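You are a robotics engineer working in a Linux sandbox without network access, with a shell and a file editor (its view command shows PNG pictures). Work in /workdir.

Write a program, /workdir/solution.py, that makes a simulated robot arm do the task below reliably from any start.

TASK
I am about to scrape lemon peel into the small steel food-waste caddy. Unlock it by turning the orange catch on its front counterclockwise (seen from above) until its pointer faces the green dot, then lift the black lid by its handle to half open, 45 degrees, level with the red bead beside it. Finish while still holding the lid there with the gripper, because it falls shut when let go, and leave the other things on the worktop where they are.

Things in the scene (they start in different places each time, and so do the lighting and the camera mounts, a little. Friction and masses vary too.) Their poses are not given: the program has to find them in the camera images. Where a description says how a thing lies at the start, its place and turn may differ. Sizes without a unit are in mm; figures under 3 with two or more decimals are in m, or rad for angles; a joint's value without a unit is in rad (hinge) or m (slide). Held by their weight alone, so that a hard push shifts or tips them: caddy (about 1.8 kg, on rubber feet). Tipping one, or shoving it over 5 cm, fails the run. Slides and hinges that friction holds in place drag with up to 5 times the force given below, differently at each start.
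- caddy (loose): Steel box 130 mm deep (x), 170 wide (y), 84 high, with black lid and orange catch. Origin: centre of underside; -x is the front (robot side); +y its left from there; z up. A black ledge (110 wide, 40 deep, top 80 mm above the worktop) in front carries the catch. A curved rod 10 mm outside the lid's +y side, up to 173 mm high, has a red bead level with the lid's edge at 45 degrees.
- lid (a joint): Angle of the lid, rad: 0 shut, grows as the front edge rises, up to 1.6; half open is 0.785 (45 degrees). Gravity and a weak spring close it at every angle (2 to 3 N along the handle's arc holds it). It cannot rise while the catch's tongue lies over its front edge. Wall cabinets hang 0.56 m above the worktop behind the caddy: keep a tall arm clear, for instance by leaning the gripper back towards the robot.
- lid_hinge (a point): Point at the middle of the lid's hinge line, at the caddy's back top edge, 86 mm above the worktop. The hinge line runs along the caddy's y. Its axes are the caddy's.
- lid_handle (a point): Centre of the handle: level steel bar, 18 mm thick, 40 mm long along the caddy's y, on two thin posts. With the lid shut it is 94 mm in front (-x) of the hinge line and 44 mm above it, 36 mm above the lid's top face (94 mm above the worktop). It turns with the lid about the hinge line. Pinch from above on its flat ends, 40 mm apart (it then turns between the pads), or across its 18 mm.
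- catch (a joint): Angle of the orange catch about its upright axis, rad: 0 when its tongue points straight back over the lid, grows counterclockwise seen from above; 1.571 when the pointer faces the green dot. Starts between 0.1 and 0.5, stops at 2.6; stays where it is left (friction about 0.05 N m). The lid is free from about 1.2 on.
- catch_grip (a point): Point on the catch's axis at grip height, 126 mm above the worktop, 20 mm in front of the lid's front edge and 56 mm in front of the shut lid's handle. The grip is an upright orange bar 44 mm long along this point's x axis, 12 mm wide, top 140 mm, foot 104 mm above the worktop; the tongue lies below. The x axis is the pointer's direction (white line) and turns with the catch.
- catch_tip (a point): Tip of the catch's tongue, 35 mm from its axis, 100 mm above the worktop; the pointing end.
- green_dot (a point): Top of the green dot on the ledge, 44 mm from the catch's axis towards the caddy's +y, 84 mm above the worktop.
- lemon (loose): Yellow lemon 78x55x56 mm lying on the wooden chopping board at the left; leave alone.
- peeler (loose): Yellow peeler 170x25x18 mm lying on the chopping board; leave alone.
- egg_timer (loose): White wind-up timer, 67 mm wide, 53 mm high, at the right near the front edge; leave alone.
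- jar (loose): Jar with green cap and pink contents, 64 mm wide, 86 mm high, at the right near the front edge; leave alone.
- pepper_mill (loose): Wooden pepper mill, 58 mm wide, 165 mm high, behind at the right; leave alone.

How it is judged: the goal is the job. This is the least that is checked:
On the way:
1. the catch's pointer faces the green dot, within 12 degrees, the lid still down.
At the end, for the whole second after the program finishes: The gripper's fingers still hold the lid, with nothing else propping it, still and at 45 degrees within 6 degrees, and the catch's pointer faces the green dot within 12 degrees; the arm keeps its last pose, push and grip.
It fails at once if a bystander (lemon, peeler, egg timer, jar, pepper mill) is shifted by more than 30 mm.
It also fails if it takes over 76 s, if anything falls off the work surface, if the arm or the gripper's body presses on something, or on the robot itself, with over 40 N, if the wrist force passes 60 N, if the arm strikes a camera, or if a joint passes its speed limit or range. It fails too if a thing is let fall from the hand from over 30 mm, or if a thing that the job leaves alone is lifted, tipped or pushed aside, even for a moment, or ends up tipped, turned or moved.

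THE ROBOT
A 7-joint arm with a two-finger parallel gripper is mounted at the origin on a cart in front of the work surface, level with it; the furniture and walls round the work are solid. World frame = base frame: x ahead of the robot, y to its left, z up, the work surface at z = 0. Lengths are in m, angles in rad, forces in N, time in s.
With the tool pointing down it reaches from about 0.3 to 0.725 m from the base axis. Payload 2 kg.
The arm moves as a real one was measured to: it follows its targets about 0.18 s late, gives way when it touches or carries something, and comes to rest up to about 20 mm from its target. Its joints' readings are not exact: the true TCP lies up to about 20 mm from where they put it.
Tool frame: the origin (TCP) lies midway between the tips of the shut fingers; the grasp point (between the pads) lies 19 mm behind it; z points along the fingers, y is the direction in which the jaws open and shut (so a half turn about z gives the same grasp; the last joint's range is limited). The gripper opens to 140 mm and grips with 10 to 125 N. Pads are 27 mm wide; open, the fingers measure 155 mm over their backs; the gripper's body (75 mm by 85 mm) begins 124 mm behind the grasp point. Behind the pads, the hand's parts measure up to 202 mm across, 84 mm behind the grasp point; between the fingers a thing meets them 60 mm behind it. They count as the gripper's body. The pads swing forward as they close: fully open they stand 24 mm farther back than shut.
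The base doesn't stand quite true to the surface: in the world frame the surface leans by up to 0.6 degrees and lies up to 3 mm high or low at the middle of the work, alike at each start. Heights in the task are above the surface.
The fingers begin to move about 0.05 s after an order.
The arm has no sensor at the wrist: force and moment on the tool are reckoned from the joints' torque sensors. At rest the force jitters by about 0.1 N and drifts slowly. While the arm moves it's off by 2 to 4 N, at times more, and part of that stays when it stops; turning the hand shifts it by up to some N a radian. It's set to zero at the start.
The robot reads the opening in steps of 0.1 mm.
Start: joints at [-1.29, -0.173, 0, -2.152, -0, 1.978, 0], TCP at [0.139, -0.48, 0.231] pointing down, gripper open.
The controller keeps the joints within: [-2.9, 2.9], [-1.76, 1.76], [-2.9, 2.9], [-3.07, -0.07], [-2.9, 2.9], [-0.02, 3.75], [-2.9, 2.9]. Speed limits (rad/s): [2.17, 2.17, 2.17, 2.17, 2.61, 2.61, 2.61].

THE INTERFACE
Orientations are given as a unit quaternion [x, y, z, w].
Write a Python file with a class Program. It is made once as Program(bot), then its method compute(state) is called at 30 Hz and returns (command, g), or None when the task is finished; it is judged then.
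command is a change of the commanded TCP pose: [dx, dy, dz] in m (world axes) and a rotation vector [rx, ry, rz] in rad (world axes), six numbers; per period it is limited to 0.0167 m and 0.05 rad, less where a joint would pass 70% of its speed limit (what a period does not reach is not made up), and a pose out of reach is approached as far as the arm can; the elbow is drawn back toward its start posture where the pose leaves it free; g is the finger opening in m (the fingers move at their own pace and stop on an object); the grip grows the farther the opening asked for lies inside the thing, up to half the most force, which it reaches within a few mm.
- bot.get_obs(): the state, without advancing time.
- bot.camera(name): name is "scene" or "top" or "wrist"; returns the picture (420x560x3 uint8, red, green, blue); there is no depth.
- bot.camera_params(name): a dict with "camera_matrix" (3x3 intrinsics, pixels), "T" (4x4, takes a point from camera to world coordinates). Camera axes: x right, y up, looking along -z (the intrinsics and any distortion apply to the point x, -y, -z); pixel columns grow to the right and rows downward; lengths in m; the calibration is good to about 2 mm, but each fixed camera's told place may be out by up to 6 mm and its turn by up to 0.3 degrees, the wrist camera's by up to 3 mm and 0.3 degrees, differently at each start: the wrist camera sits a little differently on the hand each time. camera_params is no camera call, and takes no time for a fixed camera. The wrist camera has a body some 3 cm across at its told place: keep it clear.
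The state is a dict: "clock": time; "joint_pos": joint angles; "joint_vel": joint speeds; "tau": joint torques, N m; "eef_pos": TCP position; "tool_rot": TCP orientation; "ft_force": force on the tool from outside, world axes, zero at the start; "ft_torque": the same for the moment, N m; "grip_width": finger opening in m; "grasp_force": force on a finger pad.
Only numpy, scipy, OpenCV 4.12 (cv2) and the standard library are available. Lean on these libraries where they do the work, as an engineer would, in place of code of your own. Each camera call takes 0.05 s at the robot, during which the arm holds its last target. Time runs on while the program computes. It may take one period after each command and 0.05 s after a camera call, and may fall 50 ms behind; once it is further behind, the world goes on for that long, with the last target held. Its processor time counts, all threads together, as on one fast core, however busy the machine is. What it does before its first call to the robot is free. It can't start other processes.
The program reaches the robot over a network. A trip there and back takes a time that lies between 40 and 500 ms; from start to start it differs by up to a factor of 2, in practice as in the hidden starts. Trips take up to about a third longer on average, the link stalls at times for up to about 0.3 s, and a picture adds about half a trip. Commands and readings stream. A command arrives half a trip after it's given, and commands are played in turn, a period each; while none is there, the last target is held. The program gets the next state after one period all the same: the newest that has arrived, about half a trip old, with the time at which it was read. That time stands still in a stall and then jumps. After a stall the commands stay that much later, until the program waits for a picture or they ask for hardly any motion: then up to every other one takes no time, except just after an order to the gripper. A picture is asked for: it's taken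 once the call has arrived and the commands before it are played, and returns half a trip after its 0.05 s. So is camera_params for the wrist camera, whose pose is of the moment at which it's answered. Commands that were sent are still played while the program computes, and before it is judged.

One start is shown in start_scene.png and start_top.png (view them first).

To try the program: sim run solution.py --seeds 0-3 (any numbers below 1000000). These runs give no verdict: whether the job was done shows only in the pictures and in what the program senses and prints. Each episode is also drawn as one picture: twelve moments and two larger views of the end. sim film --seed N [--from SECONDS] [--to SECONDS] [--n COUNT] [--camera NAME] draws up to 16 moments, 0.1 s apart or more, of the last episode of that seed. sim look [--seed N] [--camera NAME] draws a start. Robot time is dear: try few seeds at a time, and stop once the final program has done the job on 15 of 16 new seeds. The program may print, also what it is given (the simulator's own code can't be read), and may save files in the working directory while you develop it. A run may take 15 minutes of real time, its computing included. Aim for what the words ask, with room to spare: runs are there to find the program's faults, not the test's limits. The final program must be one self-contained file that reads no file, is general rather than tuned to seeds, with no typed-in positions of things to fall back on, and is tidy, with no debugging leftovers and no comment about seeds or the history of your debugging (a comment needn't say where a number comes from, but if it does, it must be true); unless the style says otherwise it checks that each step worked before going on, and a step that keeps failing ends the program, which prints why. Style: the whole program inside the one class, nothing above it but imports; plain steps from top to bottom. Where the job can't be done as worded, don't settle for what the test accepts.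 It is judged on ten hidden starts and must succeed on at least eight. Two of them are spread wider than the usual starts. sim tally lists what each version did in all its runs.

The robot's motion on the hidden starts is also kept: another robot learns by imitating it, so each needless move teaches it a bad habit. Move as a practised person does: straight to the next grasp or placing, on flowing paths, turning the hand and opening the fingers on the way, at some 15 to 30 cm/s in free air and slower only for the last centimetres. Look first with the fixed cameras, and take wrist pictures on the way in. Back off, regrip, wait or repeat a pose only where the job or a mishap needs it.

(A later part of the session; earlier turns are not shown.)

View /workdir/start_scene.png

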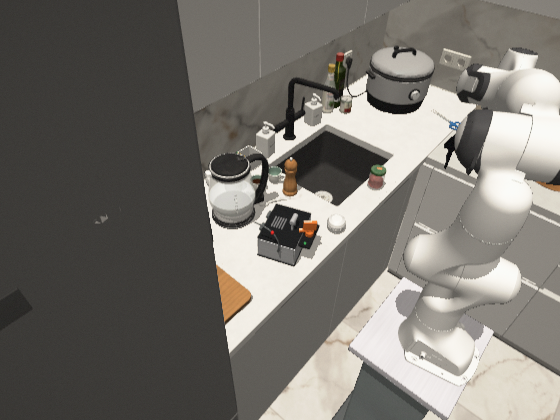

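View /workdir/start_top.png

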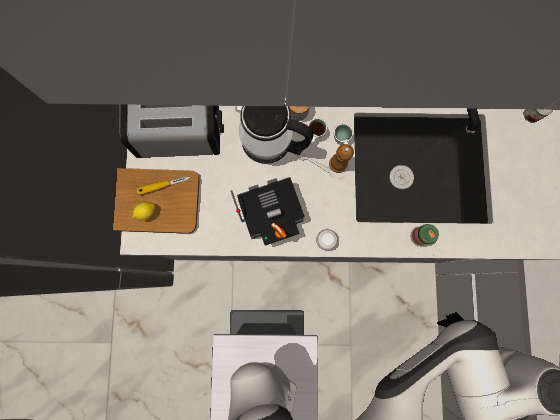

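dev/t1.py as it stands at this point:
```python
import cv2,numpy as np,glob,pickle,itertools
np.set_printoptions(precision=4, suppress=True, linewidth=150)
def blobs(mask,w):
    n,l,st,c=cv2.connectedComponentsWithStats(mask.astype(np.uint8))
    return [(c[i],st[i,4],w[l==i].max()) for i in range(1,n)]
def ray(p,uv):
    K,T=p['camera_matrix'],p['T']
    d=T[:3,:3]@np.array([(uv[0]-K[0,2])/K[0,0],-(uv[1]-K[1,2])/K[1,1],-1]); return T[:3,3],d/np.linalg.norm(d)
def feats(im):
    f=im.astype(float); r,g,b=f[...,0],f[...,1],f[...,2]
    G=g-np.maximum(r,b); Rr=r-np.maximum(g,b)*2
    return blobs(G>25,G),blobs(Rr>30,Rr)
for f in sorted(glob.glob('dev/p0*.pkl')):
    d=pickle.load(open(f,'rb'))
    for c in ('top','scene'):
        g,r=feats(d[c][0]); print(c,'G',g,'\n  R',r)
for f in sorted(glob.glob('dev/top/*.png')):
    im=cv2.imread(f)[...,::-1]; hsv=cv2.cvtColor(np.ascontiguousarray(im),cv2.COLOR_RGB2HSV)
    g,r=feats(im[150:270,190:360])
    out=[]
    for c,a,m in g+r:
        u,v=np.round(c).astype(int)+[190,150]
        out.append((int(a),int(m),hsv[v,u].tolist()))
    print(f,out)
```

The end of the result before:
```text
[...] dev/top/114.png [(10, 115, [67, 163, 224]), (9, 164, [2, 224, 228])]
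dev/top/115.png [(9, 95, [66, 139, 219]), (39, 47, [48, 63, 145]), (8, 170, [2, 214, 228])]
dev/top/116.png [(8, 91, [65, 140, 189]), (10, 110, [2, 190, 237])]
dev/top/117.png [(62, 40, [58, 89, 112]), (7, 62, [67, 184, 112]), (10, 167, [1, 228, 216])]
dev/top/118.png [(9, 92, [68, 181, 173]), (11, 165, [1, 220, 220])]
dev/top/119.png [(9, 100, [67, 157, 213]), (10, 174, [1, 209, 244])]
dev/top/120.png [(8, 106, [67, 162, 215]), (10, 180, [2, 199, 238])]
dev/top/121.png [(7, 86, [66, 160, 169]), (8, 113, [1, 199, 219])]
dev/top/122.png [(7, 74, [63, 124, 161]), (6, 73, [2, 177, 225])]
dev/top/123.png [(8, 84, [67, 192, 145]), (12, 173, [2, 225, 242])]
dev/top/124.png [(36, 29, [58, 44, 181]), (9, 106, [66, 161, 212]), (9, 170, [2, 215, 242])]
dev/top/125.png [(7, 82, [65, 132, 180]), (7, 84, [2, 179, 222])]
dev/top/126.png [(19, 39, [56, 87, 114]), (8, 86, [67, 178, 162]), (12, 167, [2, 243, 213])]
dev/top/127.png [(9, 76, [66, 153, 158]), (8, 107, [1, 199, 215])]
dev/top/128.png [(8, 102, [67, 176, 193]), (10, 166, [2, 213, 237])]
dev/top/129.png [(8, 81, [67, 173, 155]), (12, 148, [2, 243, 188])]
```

```bash
cd /workdir; cat > dev/t2.py <<'E'
exec(open('dev/t1.py').read().split("for f in sorted")[0])
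def tri(a,b):
    A=np.zeros((3,3));y=np.zeros(3)
    for o,d in (a,b):
        M=np.eye(3)-np.outer(d,d);A+=M;y+=M@o
    return np.linalg.solve(A,y)
fs=sorted(glob.glob('dev/p0*.pkl'))
for f,(gt,gs,rt,rs) in zip(fs,[((253,242),(287.5,242),(223,215),(252.1,233.3)),((232.1,229.9),(289,247),(209.25,196.3),(254.2,229.85))]):
    d=pickle.load(open(f,'rb')); t,s=d['top'][1],d['scene'][1]
    g=tri(ray(t,gt),ray(s,gs)); r=tri(ray(t,rt),ray(s,rs)); print(g,r,r-g,np.linalg.norm((r-g)[:2]))
ims=[]
for f in sorted(glob.glob('dev/top/*.png'))[:18]:
    im=cv2.imread(f); hsv=cv2.cvtColor(im,cv2.COLOR_BGR2HSV)
    m=cv2.inRange(hsv,(5,110,90),(24,255,255))
    im[m>0]=(255,0,255)
    ims.append(cv2.resize(im[130:280,190:360],None,fx=1.7,fy=1.7,interpolation=cv2.INTER_NEAREST))
cv2.imwrite('m.png',np.vstack([np.hstack(ims[i*6:i*6+6]) for i in range(3)]))
E
python3 dev/t2.py
```

View /workdir/m.png

```text
[0.4455 0.0509 0.0776] [0.5142 0.1327 0.1463] [0.0687 0.0819 0.0686] 0.10688354143450067
[0.4547 0.0991 0.0916] [0.5425 0.1566 0.1554] [0.0878 0.0575 0.0637] 0.10491903950056958
```

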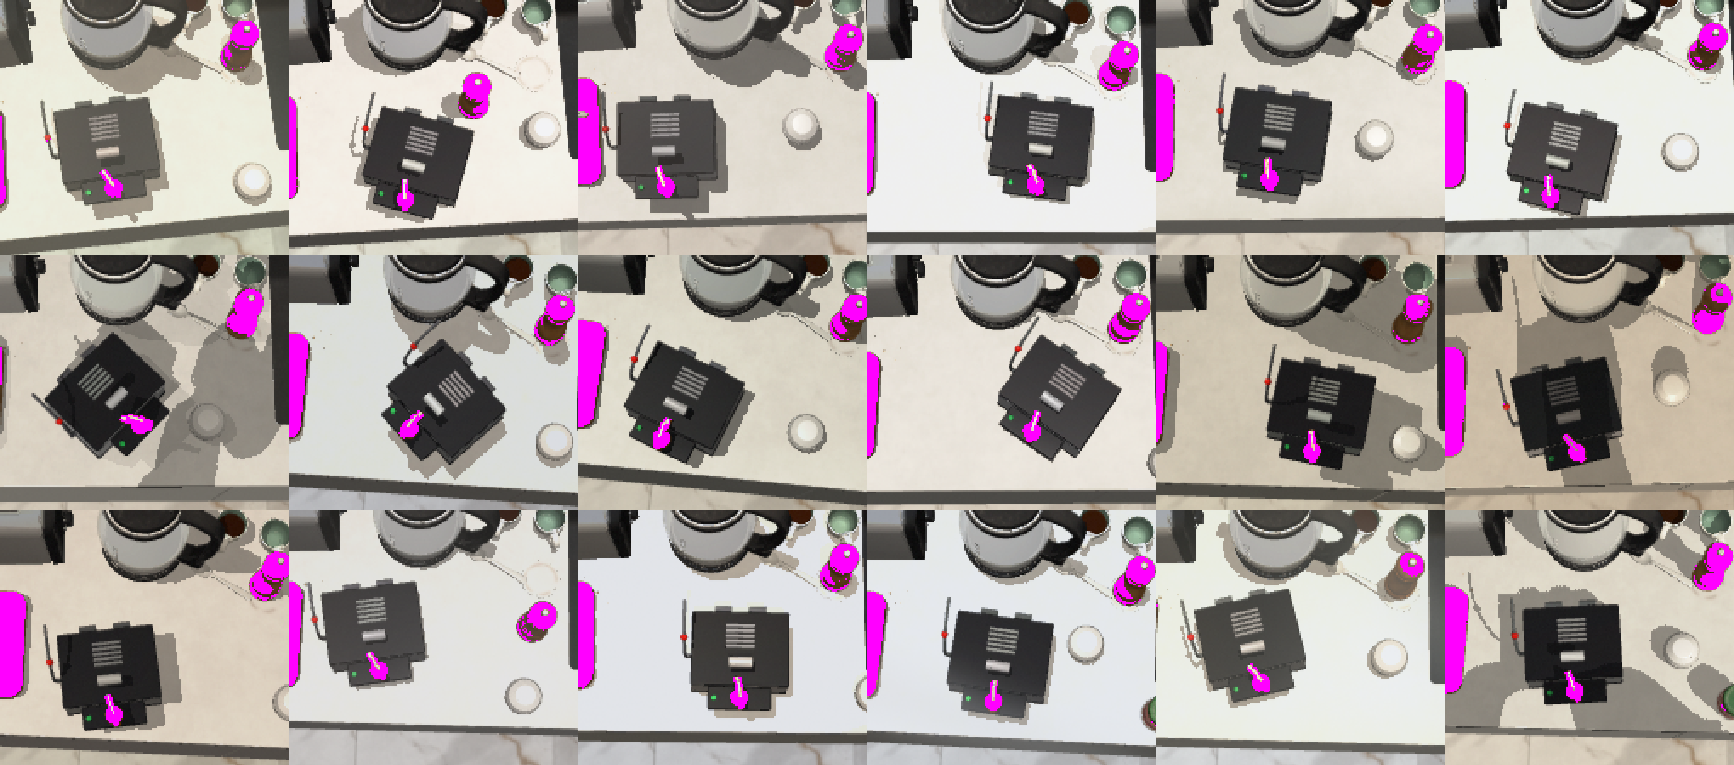

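```bash
cd /workdir; cat > dev/probe1.py <<'E'
import numpy as np, pickle, time, cv2, itertools
from scipy.spatial.transform import Rotation as R
np.set_printoptions(precision=4, suppress=True, linewidth=150)
class Program:
    def __init__(s, bot):
        s.bot=bot; s.g=0.14; s.log=[]; s.pics=[]; s.gen=s.run()
    def compute(s, st):
        s.st=st
        c=next(s.gen,None)
        if c is None:
            pickle.dump((s.log,s.pics),open('/workdir/dev/p1_%d.pkl'%int(time.time()*1000),'wb')); return None
        s.log.append((st,s.p.copy(),s.r.as_quat(),s.g))
        return c,s.g
    def step(s,p,r):
        c=np.r_[p-s.p,(r*s.r.inv()).as_rotvec()]; s.p,s.r=p,r; return c
    def move(s,p,r,T):
        p0,r0=s.p,s.r; w=(r*r0.inv()).as_rotvec(); n=int(T*30)
        for i in range(1,n+1):
            u=i/n; u=u*u*(3-2*u)
            yield s.step(p0+u*(p-p0),R.from_rotvec(u*w)*r0)
    def wait(s,T):
        for i in range(int(T*30)): yield np.zeros(6)
    def pic(s):
        im=s.bot.camera('wrist'); o=s.bot.get_obs(); p=s.bot.camera_params('wrist'); s.pics.append((im,p,o))
        print('err',o['eef_pos']-s.p,(R.from_quat(o['tool_rot'])*s.r.inv()).as_rotvec(),o['ft_force'])
    def run(s):
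        s.p=s.st['eef_pos'].copy(); s.r=R.from_quat(s.st['tool_rot'])
        im=s.bot.camera('top'); cp=s.bot.camera_params('top'); s.pics.append((im,cp,s.st))
        hsv=cv2.cvtColor(im,cv2.COLOR_RGB2HSV); K,T=cp['camera_matrix'],cp['T']
        def pts(m,z,lo,hi):
            n,l,st,c=cv2.connectedComponentsWithStats(m); o=[]
            for i in range(1,n):
                if lo<=st[i,4]<=hi:
                    d=T[:3,:3]@np.array([(c[i,0]-K[0,2])/K[0,0],-(c[i,1]-K[1,2])/K[1,1],-1]); o.append((T[:3,3]+d*(z-T[2,3])/d[2])[:2])
            return o
        G=pts(cv2.inRange(hsv,(55,90,50),(80,255,255)),.084,3,25)
        B=pts(cv2.inRange(hsv,(0,140,80),(4,255,255)),.15,3,25)
        O=pts(cv2.inRange(hsv,(5,110,90),(24,255,255)),.12,40,250)
        M=np.array([[-.085,.044],[0,.098],[-.085,0]]); best=[]
        for t in itertools.product(G,B,O):
            P=np.array(t); a=(M-M.mean(0))@[1,1j]; b=(P-P.mean(0))@[1,1j]; y=np.angle(np.vdot(a,b))
            best.append((np.abs(a*np.exp(1j*y)-b).max(),y,P[2]))
        e,yaw,c=min(best,key=lambda t:t[0]); print(e,yaw,c)
        def ori(y,lean=0): return R.from_euler('z',y)*R.from_euler('y',-lean)*R.from_euler('x',np.pi)
        f=np.array([np.cos(yaw),np.sin(yaw),0]); c=np.r_[c,0]; Z=np.array([0,0,1.])
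        yield from s.move(c+.2*Z,ori(yaw+.3),2.8); yield from s.wait(1.5); s.pic()
        s.g=.04
        yield from s.move(c+.17*Z,ori(yaw+.3),.6); yield from s.wait(1.2); s.pic()
        yield from s.move(c+.17*Z,ori(yaw+1.57),1.3); yield from s.wait(1.2); s.pic()
        s.g=.07
        yield from s.move(c+.18*Z+.04*f,ori(yaw,.26),1.5); yield from s.wait(1.2); s.pic()
        s.g=.04
        yield from s.move(c+.18*Z+.11*f,ori(yaw,.26),1.0); yield from s.wait(1.2); s.pic()
        for i in range(60): yield s.step(s.p+np.array([-.0002,.0002,.0002]),s.r)
        yield from s.wait(.7)
E
sim run dev/probe1.py --seeds 0-1
```

```text
seed 0: ran (21.4 s)
  peaks (forces smoothed over 0.04 s; joint_speed as a share of its limit): {'wrist_N': 0.93, 'joint_speed': 0.54}
  printed:
    0.0029401109339844936 0.3102563862693553 [0.4654 0.0141]
    err [-0.0091  0.0018 -0.0013] [0.0144 0.0111 0.0012] [-6.8201 -3.0406 -1.5792]
    err [-0.0041  0.002   0.0011] [0.0181 0.0162 0.013 ] [-4.5615 -3.0337 -1.5301]
    err [-0.0045  0.0022  0.0007] [ 0.0141  0.018  -0.0202] [-1.8599 -7.6704 -0.5492]
    err [-0.     -0.0006 -0.0034] [0.001  0.0226 0.0365] [-5.4569 -2.2026 -0.879 ]
    err [-0.0084  0.0005 -0.003 ] [0.0061 0.0115 0.0342] [-4.1881 -1.8899 -2.3169]
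seed 1: ran (21.51 s)
  peaks (forces smoothed over 0.04 s; joint_speed as a share of its limit): {'wrist_N': 0.99, 'joint_speed': 0.57}
  printed:
    0.002283803327093025 0.030925369137036276 [0.4588 0.0546]
    err [-0.009   0.0005 -0.001 ] [0.0125 0.0108 0.0125] [ 0.4255  6.0851 -1.4307]
    err [-0.004   0.0014  0.0016] [0.0141 0.0149 0.0132] [-0.8876  5.2455  0.0911]
    err [-0.0045  0.002   0.0012] [ 0.0131  0.0169 -0.0202] [-1.6793  5.3751  1.0816]
    err [-0.0002  0.0009 -0.0031] [0.0028 0.0244 0.0331] [1.0251 5.0048 0.5128]
    err [-0.0078 -0.0002 -0.0031] [0.0029 0.0121 0.0333] [-2.2959  3.6892  0.1118]
seed 0 drawn, picture: /workdir/pics/film_4_0.png
seed 1 drawn, picture: /workdir/pics/film_4_1.png
2 run
```

```bash
cd /workdir; python3 -c "import matplotlib" ; cat > dev/t3.py <<'E'
import cv2,numpy as np,glob,pickle
from scipy.spatial.transform import Rotation as R
np.set_printoptions(precision=1, suppress=True, linewidth=170)
rows=[]
for f in sorted(glob.glob('dev/p1_*.pkl')):
    log,pics=pickle.load(open(f,'rb'))
    rows+= [p[0][...,::-1] for p in pics]
cv2.imwrite('m.png',np.vstack([np.hstack(rows[i*3:i*3+3]) for i in range(4)]))
for i,(st,p,q,g) in enumerate(log):
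    if i%6==0: print(i,'%.2f'%st['clock'],p*1000,(st['eef_pos']-p)*1000,np.degrees((R.from_quat(st['tool_rot'])*R.from_quat(q).inv()).as_rotvec()),st['ft_force'],'%.1f'%(st['grip_width']*1000))
E
python3 dev/t3.py
```

View /workdir/m.png

View /workdir/pics/film_4_0.png

```text
0 0.00 [ 138.6 -479.9  228.6] [-0.1 -0.2  0. ] [ 0.  0. -0.] [0. 0. 0.] 139.9
6 0.49 [ 144.8 -469.6  228. ] [ -6.3 -10.5   0.6] [ 0.   0.  -1.8] [-0.1  0.1 -0.1] 139.9
12 0.68 [ 159.1 -445.7  226.8] [-20.6 -34.5   1.8] [ 0.  0. -6.] [ 0.   0.1 -0. ] 139.9
18 0.88 [ 180.2 -410.5  224.9] [-40.4 -68.5   2.9] [  0.1   0.1 -11.8] [-1.1  0.2  0.3] 139.9
24 1.08 [ 206.7 -366.3  222.5] [-55.3 -99.6   1. ] [  0.6   0.5 -16.6] [ 0.  -0.9  0.6] 139.9
30 1.27 [ 237.2 -315.4  219.8] [ -67.  -124.4    1.9] [  0.7   0.9 -20.5] [0.1 0.1 0.1] 139.9
36 1.47 [ 270.2 -260.3  216.8] [ -73.9 -140.4    4.7] [  0.6   1.  -23.3] [ 0.4  0.1 -0.5] 139.9
42 1.68 [ 304.3 -203.2  213.8] [ -74.4 -145.     6.2] [  0.4   0.8 -24.3] [ 0.6  0.6 -0.9] 139.9
48 1.88 [ 338.3 -146.6  210.8] [ -78.2 -151.8    7. ] [  0.1   0.6 -25.9] [1.3 1.2 1. ] 139.9
54 2.09 [370.6 -92.6 207.9] [ -75.5 -147.4    6.7] [ -0.    0.3 -25.4] [ 1.3  1.8 -1.5] 139.9
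60 2.28 [399.9 -43.7 205.3] [ -72.9 -138.2    6.7] [ -0.2   0.3 -24.4] [ 0.2  3.2 -0.2] 139.9
66 2.49 [424.7  -2.2 203. ] [ -70.7 -118.2    6. ] [ -0.4   0.5 -21.6] [ 0.8  3.9 -0.5] 139.9
72 2.69 [443.7  29.5 201.3] [-68.1 -98.7   5.3] [ -0.9   0.2 -18.3] [ 1.2  4.  -0. ] 139.9
78 2.88 [455.5  49.1 200.3] [-55.9 -75.5   5. ] [ -0.9  -0.2 -14.2] [0.2 3.4 0.2] 139.9
84 3.08 [458.8  54.6 200. ] [-36.6 -41.3   2.9] [-0.1 -0.2 -8.8] [-0.1  4.6  0.4] 139.9
90 3.27 [458.8  54.6 200. ] [-20.8 -15.3   0.6] [ 0.3  0.1 -4.4] [ 1.3  4.4 -0.1] 139.9
96 3.48 [458.8  54.6 200. ] [-11.1  -0.   -1.6] [ 0.3  0.4 -1.6] [1.3 5.6 0.5] 139.9
102 3.68 [458.8  54.6 200. ] [-8.7  1.9 -2.3] [ 0.4  0.6 -0.9] [ 1.9  5.9 -1.2] 139.9
108 3.89 [458.8  54.6 200. ] [-8.4  0.5 -1.6] [ 0.4  0.5 -0.7] [ 1.2  6.7 -1.5] 139.9
114 4.09 [458.8  54.6 200. ] [-8.5  0.6 -1.1] [ 0.5  0.5 -0.4] [ 1.  7. -2.] 139.9
120 4.28 [458.8  54.6 200. ] [-8.6  0.6 -1. ] [ 0.5  0.5 -0.1] [ 0.8  6.8 -1.9] 139.9
126 4.47 [458.8  54.6 200. ] [-8.8  0.5 -1. ] [0.6 0.6 0.1] [ 0.3  6.5 -2.3] 139.9
132 5.41 [458.8  54.6 196.2] [-9.   0.7  2.7] [0.7 0.6 0.8] [ 0.5  6.3 -1. ] 139.9
138 5.62 [458.8  54.6 182.5] [-9.   0.7 16.4] [0.7 0.6 0.8] [ 0.6  6.3 -1. ] 139.1
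144 5.81 [458.8  54.6 171. ] [-8.3  0.6 27.3] [0.7 0.6 0.8] [ 0.1  5.5 -0.6] 92.7
150 6.02 [458.8  54.6 170. ] [-4.7  1.2 21.3] [0.8 0.5 0.7] [-0.7  5.5  0.2] 41.5
156 6.22 [458.8  54.6 170. ] [-3.7  1.3  6.9] [0.8 0.7 0.7] [-0.8  5.1  0.1] 40.0
162 6.40 [458.8  54.6 170. ] [-4.2  1.4  0.7] [0.8 1.  0.8] [-1.6  5.3 -0.1] 40.0
168 6.62 [458.8  54.6 170. ] [-4.1  1.5  0.8] [0.8 0.9 0.8] [-0.9  5.4 -0. ] 40.0
174 6.81 [458.8  54.6 170. ] [-4.1  1.5  1. ] [0.8 0.9 0.8] [-0.7  5.5  0. ] 40.0
180 6.99 [458.8  54.6 170. ] [-4.   1.5  1.2] [0.8 0.9 0.8] [-0.3  5.6  0. ] 40.0
186 7.89 [458.8  54.6 170. ] [-4.   1.6  1.6] [ 0.8  0.9 -1.4] [-0.6  5.2  0.2] 40.0
192 8.09 [458.8  54.6 170. ] [-4.   1.5  1.6] [  0.7   0.9 -11.1] [-0.6  5.2  0.3] 40.0
198 8.28 [458.8  54.6 170. ] [-4.   1.3  1.6] [  0.5   1.  -25.7] [-0.8  4.9  0.2] 40.0
204 8.49 [458.8  54.6 170. ] [-4.1  2.1  1.9] [  0.2   0.9 -35.9] [0.1 4.7 0.9] 40.0
210 8.69 [458.8  54.6 170. ] [-3.9  1.7  2.2] [  0.3   1.  -39.4] [-0.6  4.9  0.1] 40.0
216 8.88 [458.8  54.6 170. ] [-3.9  1.4  2.3] [  0.5   1.  -35.4] [-0.9  5.3  1. ] 40.0
222 9.07 [458.8  54.6 170. ] [-4.   1.4  2.1] [  0.7   1.  -24. ] [0.2 4.8 0. ] 40.0
228 9.28 [458.8  54.6 170. ] [-4.3  1.6  1.6] [ 0.8  1.  -9.8] [-2.1  6.8 -0.2] 40.0
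234 9.49 [458.8  54.6 170. ] [-4.4  1.9  1.2] [ 0.8  1.  -2.7] [-1.2  4.8 -0.1] 40.0
240 9.69 [458.8  54.6 170. ] [-4.5  2.   1.2] [ 0.8  1.  -1.4] [-1.1  5.7  1. ] 40.0
246 9.89 [458.8  54.6 170. ] [-4.5  2.   1.2] [ 0.8  1.  -1.2] [-1.8  5.5  1. ] 40.0
252 10.09 [458.8  54.6 170. ] [-4.5  2.   1.2] [ 0.8  1.  -1.2] [-1.8  5.4  1. ] 40.0
258 10.29 [458.8  54.6 170. ] [-4.5  2.   1.1] [ 0.7  1.  -1. ] [-1.8  5.4  1. ] 40.0
264 11.16 [461.4  54.7 170.7] [-7.1  1.9  0.5] [0.  1.7 4.7] [-1.6  5.4  1. ] 40.0
270 11.37 [466.9  54.8 172. ] [-12.5   1.8  -0.9] [-1.5  3.2 17. ] [-1.6  5.4  1.1] 62.4
276 11.57 [474.1  55.1 173.8] [-18.9   1.   -2.5] [-3.5  5.  31.6] [-1.2  5.8  0.3] 70.0
282 11.77 [482.1  55.3 175.8] [-19.2  -1.1  -5.1] [-5.   6.2 40.2] [-1.8  6.4 -1.6] 70.0
288 11.97 [489.6  55.5 177.7] [-16.2  -2.5  -8.5] [-5.2  6.6 42.4] [-0.3  4.4  0.3] 70.0
294 12.17 [495.4  55.7 179.2] [-12.9  -2.   -8.6] [-4.9  6.1 38.9] [ 0.1  5.2 -1.2] 70.0
300 12.34 [498.5  55.8 179.9] [-9.3 -0.8 -6.9] [-4.1  5.  31.3] [0.2 4.2 0.6] 70.0
306 12.56 [498.8  55.8 180. ] [-3.6  1.7 -4.7] [-2.   3.  15.7] [0.1 4.2 1.7] 70.0
312 12.75 [498.8  55.8 180. ] [-1.   4.1 -3.7] [-0.4  1.8  6.2] [-1.4  4.5  1.3] 70.0
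318 12.95 [498.8  55.8 180. ] [-0.6  4.6 -3.5] [0.4 1.5 2.8] [0.2 4.  0.3] 70.0
324 13.16 [498.8  55.8 180. ] [-0.5  4.5 -3.4] [0.5 1.4 2.2] [0.2 3.4 0.5] 70.0
330 13.36 [498.8  55.8 180. ] [-0.4  3.7 -3.4] [0.4 1.4 2.1] [0.7 3.9 0.9] 70.0
336 13.57 [498.8  55.8 180. ] [-0.1  1.6 -3.3] [0.2 1.4 1.9] [1.3 4.4 1.2] 70.0
342 14.45 [502.2  55.9 180. ] [-3.6  0.8 -3.1] [0.2 1.4 1.9] [1.1 5.  0.5] 70.0
348 14.65 [516.9  56.4 180. ] [-18.4   0.4  -3.1] [0.2 1.4 1.9] [1.2 5.  0.5] 67.6
354 14.85 [537.2  57.  180. ] [-38.   -0.6  -2.8] [0.1 1.3 1.9] [1.1 5.5 0.5] 40.0
360 15.05 [556.4  57.6 180. ] [-54.1  -2.3  -1.4] [-0.   0.8  1.9] [-0.7  4.6  0.1] 40.0
366 15.24 [567.8  58.  180. ] [-53.8  -2.9   0.7] [-0.1  0.4  1.8] [ 0.   4.3 -1.1] 40.0
372 15.44 [568.7  58.  180. ] [-35.1  -2.3   1.2] [-0.   0.4  1.9] [1.5 3.9 1. ] 40.0
378 15.65 [568.7  58.  180. ] [-16.8  -1.5  -1. ] [0.1 0.6 1.9] [-0.1  3.2 -0.8] 40.0
384 15.85 [568.7  58.  180. ] [-9.  -0.9 -3.3] [0.1 0.7 1.9] [-1.1  4.4 -0.6] 40.0
390 16.05 [568.7  58.  180. ] [-8.  -0.4 -3.4] [0.2 0.7 1.9] [-2.2  4.1 -0.1] 40.0
396 16.25 [568.7  58.  180. ] [-7.8 -0.2 -3.2] [0.2 0.7 1.9] [-2.1  3.7 -0. ] 40.0
402 16.43 [568.7  58.  180. ] [-7.8 -0.2 -3.2] [0.2 0.7 1.9] [-2.1  3.6  0. ] 40.0
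408 17.34 [567.9  58.8 180.8] [-7.  -1.  -3.9] [0.2 0.7 1.9] [-2.3  3.8  0. ] 40.0
414 17.54 [566.7  60.  182. ] [-5.8 -2.2 -5.1] [0.2 0.7 1.9] [-2.3  3.8  0.1] 40.0
420 17.74 [565.5  61.2 183.2] [-4.6 -3.  -6.3] [0.2 0.7 1.9] [-2.2  4.2 -0.1] 40.0
426 17.94 [564.3  62.4 184.4] [-3.4 -2.8 -7.3] [0.2 0.7 1.9] [-1.9  4.3  0.6] 40.0
432 18.14 [563.1  63.6 185.6] [-2.2 -2.5 -8.2] [0.2 0.6 1.9] [-1.4  3.6  0.7] 40.0
438 18.34 [561.9  64.8 186.8] [-0.9 -2.4 -9.1] [0.2 0.6 1.9] [-1.2  3.   1.1] 40.0
444 18.53 [560.7  66.  188. ] [  0.4  -2.2 -10.1] [0.2 0.6 1.9] [-1.5  3.1  1.1] 40.0
450 18.73 [559.5  67.2 189.2] [  1.7  -2.  -10.8] [0.2 0.5 2. ] [-0.7  2.5  0.5] 40.0
456 18.93 [558.3  68.4 190.4] [  3.1  -1.8 -10.5] [0.2 0.4 2. ] [-0.2  1.8  0.8] 40.0
462 19.14 [557.1  69.6 191.6] [ 4.6 -1.5 -9.9] [0.3 0.2 2. ] [0.  1.4 0.5] 40.0
468 19.33 [556.7  70.  192. ] [ 5.3 -0.5 -8.7] [0.3 0.  2. ] [0.9 1.8 0.3] 40.0
474 19.53 [556.7  70.  192. ] [ 5.5  0.9 -7.2] [ 0.3 -0.1  2. ] [ 1.1  1.2 -0.2] 40.0
480 19.74 [556.7  70.  192. ] [ 5.7  2.1 -5.8] [ 0.3 -0.3  2. ] [0.1 1.5 0. ] 40.0
Traceback (most recent call last):
  File "<string>", line 1, in <module>
    import matplotlib
ModuleNotFoundError: No module named 'matplotlib'
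```

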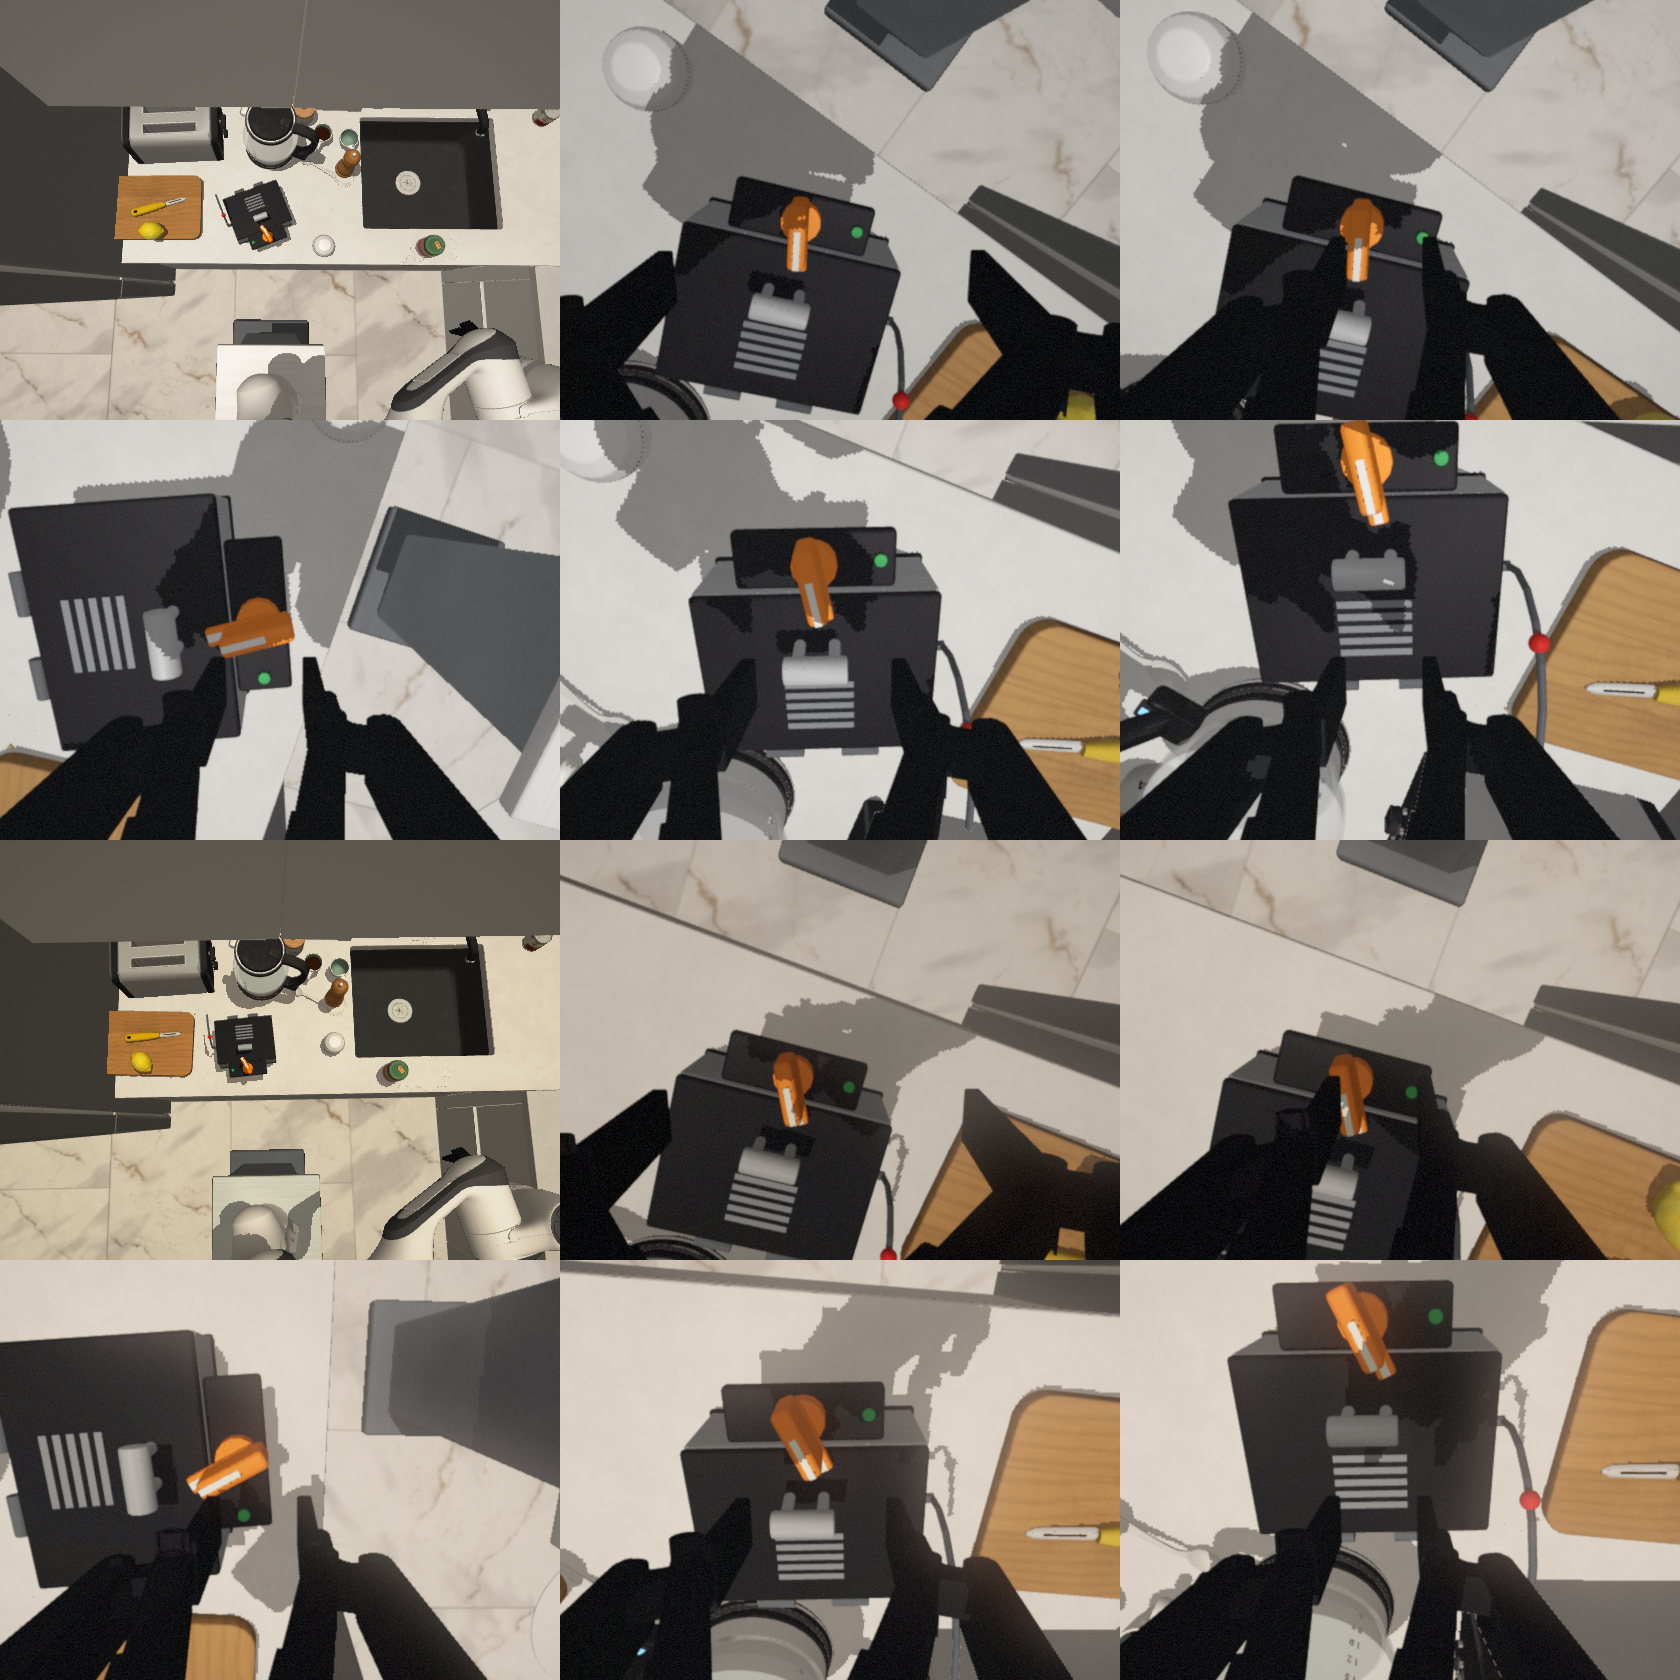

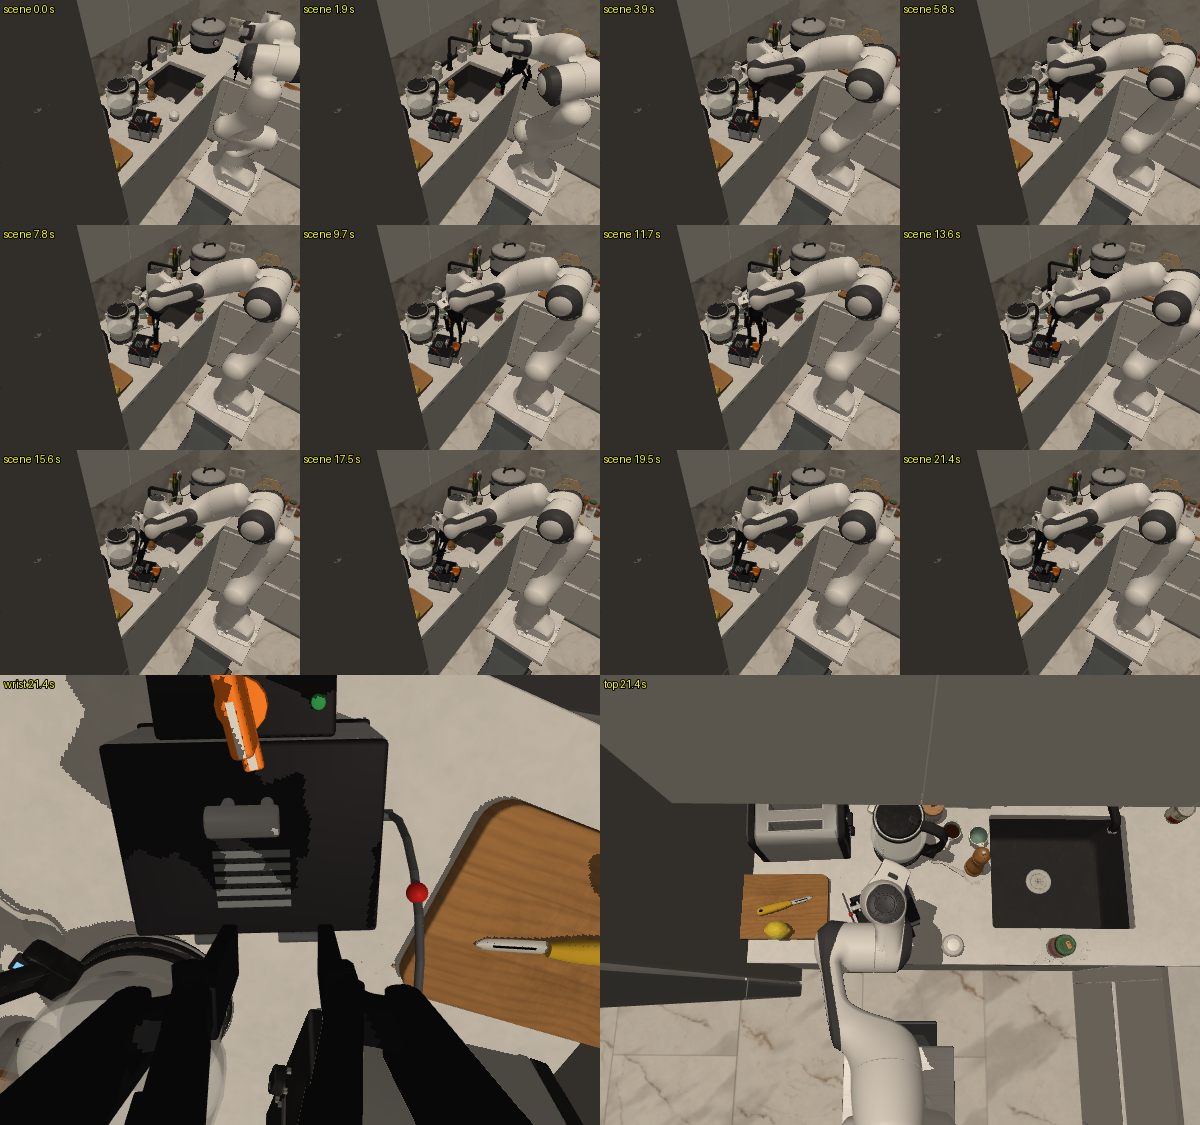

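```bash
cd /workdir; cat > dev/kin.py <<'E'
import numpy as np
from scipy.spatial.transform import Rotation as R
A=[0,0,0,.0825,-.0825,0,.088]; D=[.333,0,.316,0,.384,0,0]; AL=np.pi/2*np.array([0,-1,1,1,-1,1,1])
def fk(q):
    T=np.eye(4); ax=[];o=[]
    for a,d,al,t in zip(A,D,AL,q):
        ca,sa,c,s=np.cos(al),np.sin(al),np.cos(t),np.sin(t)
        T=T@np.array([[c,-s,0,a],[s*ca,c*ca,-sa,-sa*d],[s*sa,c*sa,ca,ca*d],[0,0,0,1]]); ax.append(T[:3,2]);o.append(T[:3,3])
    return T,np.array(ax),np.array(o)
def jac(q,p):
    T,ax,o=fk(q); return np.vstack([np.cross(ax,p-o).T,ax.T])
E
cat > dev/t4.py <<'E'
import cv2,numpy as np,glob,pickle,sys
sys.path.insert(0,'dev'); from kin import *
np.set_printoptions(precision=1, suppress=True, linewidth=190)
log,pics=pickle.load(open(sorted(glob.glob('dev/p1_*.pkl'))[0],'rb'))
for k in (0,200,400):
    st=log[k][0];T,_,_=fk(st['joint_pos']); print(T[:3,:3].T@(st['eef_pos']-T[:3,3])*1000, np.degrees((R.from_matrix(T[:3,:3]).inv()*R.from_quat(st['tool_rot'])).as_rotvec()))
for i,(st,p,q,g) in enumerate(log):
    if i%6==0 and i>70:
        e=np.r_[p-st['eef_pos'],(R.from_quat(q)*R.from_quat(st['tool_rot']).inv()).as_rotvec()]
        J=jac(st['joint_pos'],st['eef_pos'])
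        print(i,'%.2f'%st['clock'],np.degrees(st['joint_pos']),1000*np.linalg.pinv(J)@e,st['joint_vel']*100)
E
python3 dev/t4.py
```

```text
[ -0.   -0.  350.9] [ 0.  0. -0.]
[  0.   -0.  350.9] [ 0.  0. -0.]
[  0.   -0.  350.9] [0. 0. 0.]
72 2.69 [ -31.6  -28.5   16.9 -143.1    8.   115.1  -30.3] [ 131.5  135.8   96.5  103.8   28.1   42.7 -122.1] [ 46.6  19.7  15.   12.5  -0.1  11.6 -22.8]
78 2.89 [ -26.8  -25.5   18.3 -140.9    8.   116.3  -32.9] [ 81.8 141.2  71.5 113.3   1.6  32.5 -94.5] [ 36.8  31.9   9.2  24.3  -0.    8.2 -21.2]
84 3.09 [ -23.   -21.7   19.1 -138.     8.   117.   -35.1] [ 36.8 101.2  42.2  86.  -20.   18.9 -57. ] [ 29.   31.5   3.2  24.3  -0.6   5.2 -16.9]
90 3.29 [ -20.2  -18.5   19.2 -135.5    7.4  117.4  -36.5] [  9.5  51.6  16.9  47.6 -23.   10.3 -26.5] [19.4 22.8  0.2 18.  -7.3  1.5 -7.4]
96 3.49 [ -18.6  -16.7   19.1 -134.     6.7  117.5  -36.8] [ -1.1  20.9   2.5  22.9 -17.4   8.1 -16.5] [10.5  9.3 -4.6  6.7 -5.1  0.  -0. ]
102 3.69 [ -17.4  -16.2   18.  -133.7    6.2  117.5  -36.8] [ -1.3  14.    2.   17.1 -15.2   8.5 -11.5] [ 10.7   1.  -12.3   0.6  -3.8  -0.    0.2]
108 3.88 [ -16.3  -16.2   16.8 -133.7    5.9  117.5  -36.8] [ -0.6  15.2   4.1  16.9 -15.2   9.1  -6.6] [ 10.8  -0.1 -10.5   0.1  -2.9   0.2  -0. ]
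114 4.07 [ -15.2  -16.1   15.7 -133.7    5.6  117.5  -36.8] [ -1.1  16.    4.7  16.8 -15.5   9.5  -2.4] [10.2  0.9 -9.6 -0.1 -2.8  0.  -0.1]
120 4.29 [ -13.9  -16.    14.5 -133.7    5.3  117.5  -36.8] [ -1.5  15.9   5.5  16.6 -15.9  10.    2.5] [ 9.5  0.8 -8.8 -0.3 -2.6  0.   0. ]
126 4.49 [ -12.9  -16.    13.5 -133.7    5.   117.5  -36.8] [ -1.7  15.6   6.2  16.5 -16.1  10.3   6.5] [ 8.3  0.6 -8.5 -0.2 -2.1 -0.1  0. ]
132 5.33 [ -10.5  -15.8   11.2 -133.7    4.4  117.5  -36.8] [ -2.3  18.7   8.3   9.6 -17.1  21.1  15.9] [ 0.3  0.  -0.3  0.2  0.4 -0.2  0.3]
138 5.53 [ -10.5  -15.8   11.2 -133.7    4.4  117.5  -36.8] [ -2.2  31.   10.3 -14.7 -17.6  57.7  16.5] [ 0.3 -0.2 -0.  -0.1  0.1 -0.1  0.1]
144 5.72 [ -10.2  -15.7   10.9 -133.7    4.3  117.6  -36.8] [ -2.   39.6  11.9 -34.9 -17.7  86.   18.2] [ 5.3  3.6 -5.1  0.1 -1.7  4.6  0.1]
150 5.91 [  -9.6  -14.8   10.4 -133.9    4.1  118.7  -36.8] [ -1.8  27.9  11.  -32.9 -17.7  70.5  21. ] [ 6.3 11.  -5.3 -5.  -1.8 15.9 -0.4]
156 6.13 [  -8.8  -13.4    9.7 -134.9    3.8  120.8  -36.8] [ -1.6   5.8   9.3 -13.9 -17.4  33.6  24.9] [ 5.8  9.4 -5.1 -6.6 -1.7 12.5 -0. ]
162 6.33 [  -8.2  -12.9    9.1 -135.2    3.6  121.4  -36.8] [ -1.5  -3.7   8.8  -8.5 -17.3  23.2  27.4] [ 5.4  1.1 -5.6  0.1 -1.1  0.6  0.2]
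168 6.53 [  -7.5  -12.8    8.5 -135.2    3.5  121.4  -36.8] [ -1.7  -3.5   9.   -8.5 -17.7  22.9  28.7] [ 5.5  0.1 -4.7  0.2 -1.2  0.   0.9]
174 6.72 [  -7.   -12.8    8.  -135.2    3.3  121.4  -36.7] [ -1.8  -3.2   8.9  -8.6 -17.8  23.   28.8] [ 4.6  0.1 -4.6  0.2 -0.9  0.2  0.9]
180 6.93 [  -6.4  -12.8    7.5 -135.2    3.2  121.4  -36.6] [ -1.8  -2.9   8.9  -8.6 -17.7  23.   28.8] [ 4.4  0.1 -4.5 -0.2 -0.9 -0.   0.9]
186 7.78 [  -5.2  -12.8    6.2 -135.2    2.9  121.4  -36.3] [  1.8  -1.8   5.5  -8.2 -19.1  22.8  -7.5] [0.2 0.  0.3 0.1 0.2 0.  0.5]
192 7.98 [  -5.2  -12.8    6.2 -135.2    2.9  121.4  -36.3] [  18.3    0.1   -9.6   -6.3  -24.8   21.  -172.9] [ 0.1 -0.  -0.2  0.2  0.2 -0.1  0. ]
198 8.18 [  -4.9  -12.8    6.  -135.2    2.6  121.4  -36.3] [  43.     2.6  -33.6   -4.1  -30.    19.  -422.6] [ 6.5 -0.  -4.  -0.2 -4.7  0.1 -4. ]
204 8.38 [  -3.7  -12.8    5.1 -135.2    2.2  121.4  -41.9] [  59.9    4.1  -52.5   -3.   -33.8   18.  -606.9] [ 11.8  -0.1 -11.5   0.2  -2.3   0.1 -84.8]
210 8.59 [  -2.1  -12.8    3.5 -135.2    1.9  121.4  -55. ] [  64.     5.2  -54.1   -1.8  -36.7   16.9 -639.7] [  14.5   -0.3  -15.3   -0.    -2.7   -0.  -128.6]
216 8.79 [  -0.4  -12.8    1.7 -135.2    1.6  121.4  -70.7] [  55.9    4.7  -44.8   -2.2  -35.4   17.2 -551.6] [  14.9   -0.1  -15.1   -0.3   -3.2    0.2 -140.2]
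222 8.98 [   1.1  -12.8    0.2 -135.2    1.2  121.4  -85.5] [  35.7    2.3  -26.1   -4.4  -29.7   19.4 -349.8] [  12.8    0.4  -12.1   -0.    -3.1    0.3 -126.1]
228 9.18 [   2.4  -12.8   -0.9 -135.2    0.9  121.4  -97.8] [  14.3   -0.7   -6.8   -6.9  -22.7   21.8 -136.2] [  7.8   0.5  -7.4  -0.2  -2.2  -0.1 -85.1]
234 9.39 [   2.9  -12.7   -1.4 -135.2    0.7  121.4 -104.1] [  3.2  -2.3   2.3  -8.1 -18.2  23.  -28.7] [  0.9   0.4  -0.4   0.1  -1.1   0.  -20.6]
240 9.59 [   2.9  -12.7   -1.4 -135.2    0.6  121.4 -105.1] [  1.2  -2.6   3.3  -8.3 -16.6  23.2 -11.2] [-0.2  0.1  0.3 -0.  -0.3 -0.1 -3.1]
246 9.79 [   2.9  -12.7   -1.4 -135.2    0.6  121.4 -105.3] [  0.9  -2.6   3.5  -8.4 -16.4  23.2  -8.4] [ 0.   0.2  0.2  0.  -0.1  0.4 -0.7]
252 9.98 [   2.9  -12.7   -1.4 -135.2    0.6  121.4 -105.3] [  0.8  -2.6   3.6  -8.4 -16.4  23.2  -7.9] [ 0.2 -0.2 -0.3 -0.2 -0.1  0.2 -0.3]
258 10.19 [   2.9  -12.7   -1.4 -135.2    0.6  121.4 -105.3] [  0.6  -2.7   3.6  -8.4 -16.   23.4  -5.8] [-0.1  0.   0.   0.  -0.1 -0.3  0.1]
264 11.07 [   2.9  -12.7   -1.4 -135.2    0.6  121.4 -105.3] [ -9.4  -5.4   4.3 -11.8   3.8  33.6  74. ] [ 0.1  0.3  0.3 -0.1  0.1  0.3  0.2]
270 11.28 [   2.9  -12.7   -1.4 -135.2    0.6  121.4 -105.3] [-30.7 -11.    5.8 -18.9  46.4  55.3 245.3] [-0.1 -0.2 -0.1 -0.2 -0.1 -0.1 -0.1]
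276 11.45 [   2.9  -12.7   -1.4 -135.2    0.6  121.5 -104. ] [-56.1 -19.2   6.7 -29.1 101.8  84.9 451.3] [-2.6  0.3  0.2 -0.3  0.8  1.2 41.2]
282 11.67 [   2.1  -12.7   -1.4 -135.2    2.1  122.5  -95.6] [-67.1 -41.6  13.9 -59.  127.2 118.8 568.2] [-9.  -0.4 -0.  -2.9 19.3 16.3 90.5]
288 11.88 [   0.9  -12.7   -1.4 -136.     4.6  125.2  -82.9] [-65.1 -75.9  32.  -98.4 115.8 147.  612. ] [-11.2  -1.4   3.   -9.7  21.9  27.3 120.2]
294 12.07 [  -0.5  -13.3   -0.5 -137.4    6.8  128.4  -69.4] [ -60.8  -94.9   50.8 -119.2   91.2  159.3  603.9] [-13.6  -9.2  12.  -16.4  18.4  31.5 129.2]
300 12.28 [  -2.1  -14.7    1.3 -139.7    8.5  132.3  -53.3] [ -49.8  -83.2   59.1 -103.8   49.2  132.2  469.6] [-13.3 -14.3  17.9 -20.1  10.9  33.1 135.1]
306 12.46 [  -3.4  -16.2    3.3 -141.7    9.3  135.5  -40.1] [-31.7 -56.8  43.4 -67.5  20.   80.8 270.5] [-11.4 -12.2  17.3 -17.6   4.2  26.8 112.6]
312 12.67 [  -4.4  -17.3    4.8 -143.3    9.5  137.8  -29.7] [-12.9 -34.8  18.1 -37.1   7.8  39.2 100.4] [-3.6 -6.7  7.7 -9.4  0.2 12.  56.4]
318 12.87 [  -4.4  -17.8    5.1 -143.8    9.5  138.4  -26.6] [ -6.3 -26.6  10.1 -27.    4.1  28.7  50.5] [ 0.2 -1.5  0.1 -1.8 -0.4  1.5  8.8]
324 13.07 [  -4.4  -17.8    5.1 -143.9    9.5  138.5  -26.1] [ -5.1 -25.9   9.  -25.9   3.3  27.3  42.6] [-0.  -0.1  0.  -0.3  0.2  0.2  1.9]
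330 13.27 [  -4.4  -17.8    5.1 -143.9    9.5  138.5  -26. ] [ -4.7 -25.8   8.7 -25.8   3.1  26.9  40.5] [ 0.   0.  -0.1 -0.1 -0.1  0.1  0.9]
336 13.47 [  -4.4  -17.8    5.  -143.9    9.5  138.6  -25.9] [ -4.  -25.8   9.6 -25.8   2.7  26.9  40.2] [ 0.   0.1 -1.4  0.  -0.  -0.   0.1]
342 14.32 [  -3.6  -17.8    4.1 -143.9    9.5  138.6  -25.8] [ -4.7 -15.4  14.4 -16.1  -4.5  28.   46. ] [ 0.1 -0.5  0.2 -0.  -0.   0.1 -0.2]
348 14.53 [  -3.6  -17.8    4.1 -143.9    9.5  138.6  -25.8] [-3.  28.7 22.3 25.5 -8.1 31.7 58.2] [-0.1 -0.   0.1 -0.2 -0.1 -0.   0.1]
354 14.73 [  -3.5  -17.8    4.  -143.9    9.5  138.7  -25.7] [ -1.3  89.7  32.6  83.  -14.2  34.4  73.7] [ 3.1  0.1 -1.1  0.2 -0.   3.3  2.8]
360 14.93 [  -3.   -17.6    4.  -143.8    9.4  139.3  -25.2] [ -2.8 144.7  37.7 135.  -22.4  29.4  82.1] [ 5.4  6.7  0.1  7.2 -0.6  4.1  6.6]
366 15.13 [  -2.3  -15.7    4.  -141.7    9.1  139.6  -24.2] [ -4.4 143.7  32.5 134.5 -27.   22.3  78.4] [ 5.9 25.6  0.1 26.1 -4.5  1.2  9.3]
372 15.32 [  -1.8  -12.6    4.  -138.6    8.6  139.6  -23.3] [ -4.4  88.7  21.5  85.4 -26.2  15.4  66.7] [ 4.3 30.  -0.  28.9 -4.4 -0.1  7.5]
378 15.53 [  -1.3   -9.5    4.  -135.7    8.2  139.6  -22.6] [ -3.9  34.3  12.8  36.  -23.3  12.5  56.7] [ 2.5 19.7 -0.2 18.5 -2.5 -0.2  4.3]
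384 15.73 [  -1.2   -8.2    4.  -134.5    8.1  139.6  -22.4] [ -3.8  11.5   9.7  15.7 -22.   12.   53.4] [ 0.5  3.9  0.   3.7 -0.3 -0.1  0.9]
390 15.92 [  -1.    -8.1    3.8 -134.4    8.   139.6  -22.3] [ -3.8   9.7   9.3  13.6 -21.5  12.   52.8] [ 2.  -0.1 -2.   0.3 -0.7  0.2  0.6]
396 16.13 [  -0.7   -8.1    3.6 -134.3    7.9  139.6  -22.3] [ -3.8   9.8   9.4  13.3 -21.4  12.1  52.9] [ 2.1 -0.2 -2.2  0.1 -0.3 -0.   0.1]
402 16.32 [  -0.5   -8.1    3.3 -134.3    7.9  139.6  -22.2] [ -3.7   9.8   9.4  13.3 -21.4  12.2  52.9] [ 2.5  0.1 -1.9  0.  -0.5 -0.1  0.4]
408 17.25 [   0.1   -8.1    2.7 -134.3    7.8  139.6  -22.1] [ -3.2   6.6  10.3  11.8 -21.8  10.6  54.9] [ 0.1 -0.1  0.1 -0.2 -0.1  0.1  0.1]
414 17.44 [   0.1   -8.1    2.7 -134.3    7.8  139.6  -22.1] [ -2.3   1.6  11.7   9.6 -22.4   8.1  57.9] [ 0.2  0.2 -0.1  0.   0.1 -0.2  0.1]
420 17.64 [   0.2   -8.1    2.7 -134.3    7.7  139.6  -22.1] [ -1.6  -3.3  12.7   7.4 -22.7   5.6  59.8] [ 1.7 -0.1 -0.5  0.2 -0.8  0.   1.7]
426 17.85 [   0.5   -8.1    2.6 -134.3    7.6  139.6  -21.9] [ -1.8  -8.2  12.4   4.9 -22.6   3.   59.7] [ 2.   0.  -0.7  0.3 -0.4  0.1  1.7]
432 18.05 [   0.7   -8.1    2.5 -134.3    7.6  139.6  -21.6] [ -1.9 -13.   12.3   2.4 -22.6   0.5  59.7] [ 1.8  0.  -0.7  0.3 -0.7  0.3  1.7]
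438 18.23 [   1.    -8.1    2.4 -134.3    7.5  139.6  -21.5] [ -1.8 -17.9  12.4  -0.1 -22.6  -2.1  60.1] [ 1.9 -0.1 -0.8  0.1 -0.6  0.2  1.6]
444 18.44 [   1.2   -8.1    2.3 -134.2    7.4  139.6  -21.2] [ -1.9 -22.7  12.2  -2.6 -22.6  -4.6  60.1] [ 1.9 -0.4 -1.1  0.3 -1.1 -0.1  1.6]
450 18.65 [   1.4   -8.2    2.2 -134.2    7.3  139.6  -21. ] [ -2.  -26.1  12.2  -4.7 -22.5  -7.2  60. ] [ 1.9 -1.1 -0.7 -0.  -0.5  0.3  1.7]
456 18.85 [   1.6   -8.3    2.1 -134.2    7.2  139.6  -20.8] [ -2.2 -27.8  12.3  -6.6 -22.6  -9.8  60. ] [ 1.7 -1.9 -0.5  0.2 -0.8 -0.   2. ]
462 19.04 [   1.9   -8.5    2.1 -134.2    7.2  139.6  -20.6] [ -2.3 -29.5  12.4  -8.5 -22.6 -12.5  60. ] [ 1.8 -1.3 -0.4 -0.2 -1.  -0.2  1.8]
468 19.24 [   2.1   -8.7    2.  -134.2    7.1  139.6  -20.4] [ -3.1 -28.1  11.5  -9.  -22.1 -13.4  57.9] [ 1.8 -1.3 -0.5  0.2 -0.8 -0.   2.1]
474 19.45 [   2.3   -8.8    1.9 -134.2    7.   139.6  -20.2] [ -4.2 -25.1   9.9  -8.9 -21.4 -13.5  54.5] [ 1.9 -1.4 -0.6  0.2 -0.3 -0.3  1.7]
480 19.64 [   2.5   -9.     1.9 -134.2    6.9  139.6  -20. ] [ -4.9 -22.8   8.9  -8.8 -21.  -13.5  52.4] [ 1.6 -0.4 -0.9  0.  -0.5  0.1  0.3]
```

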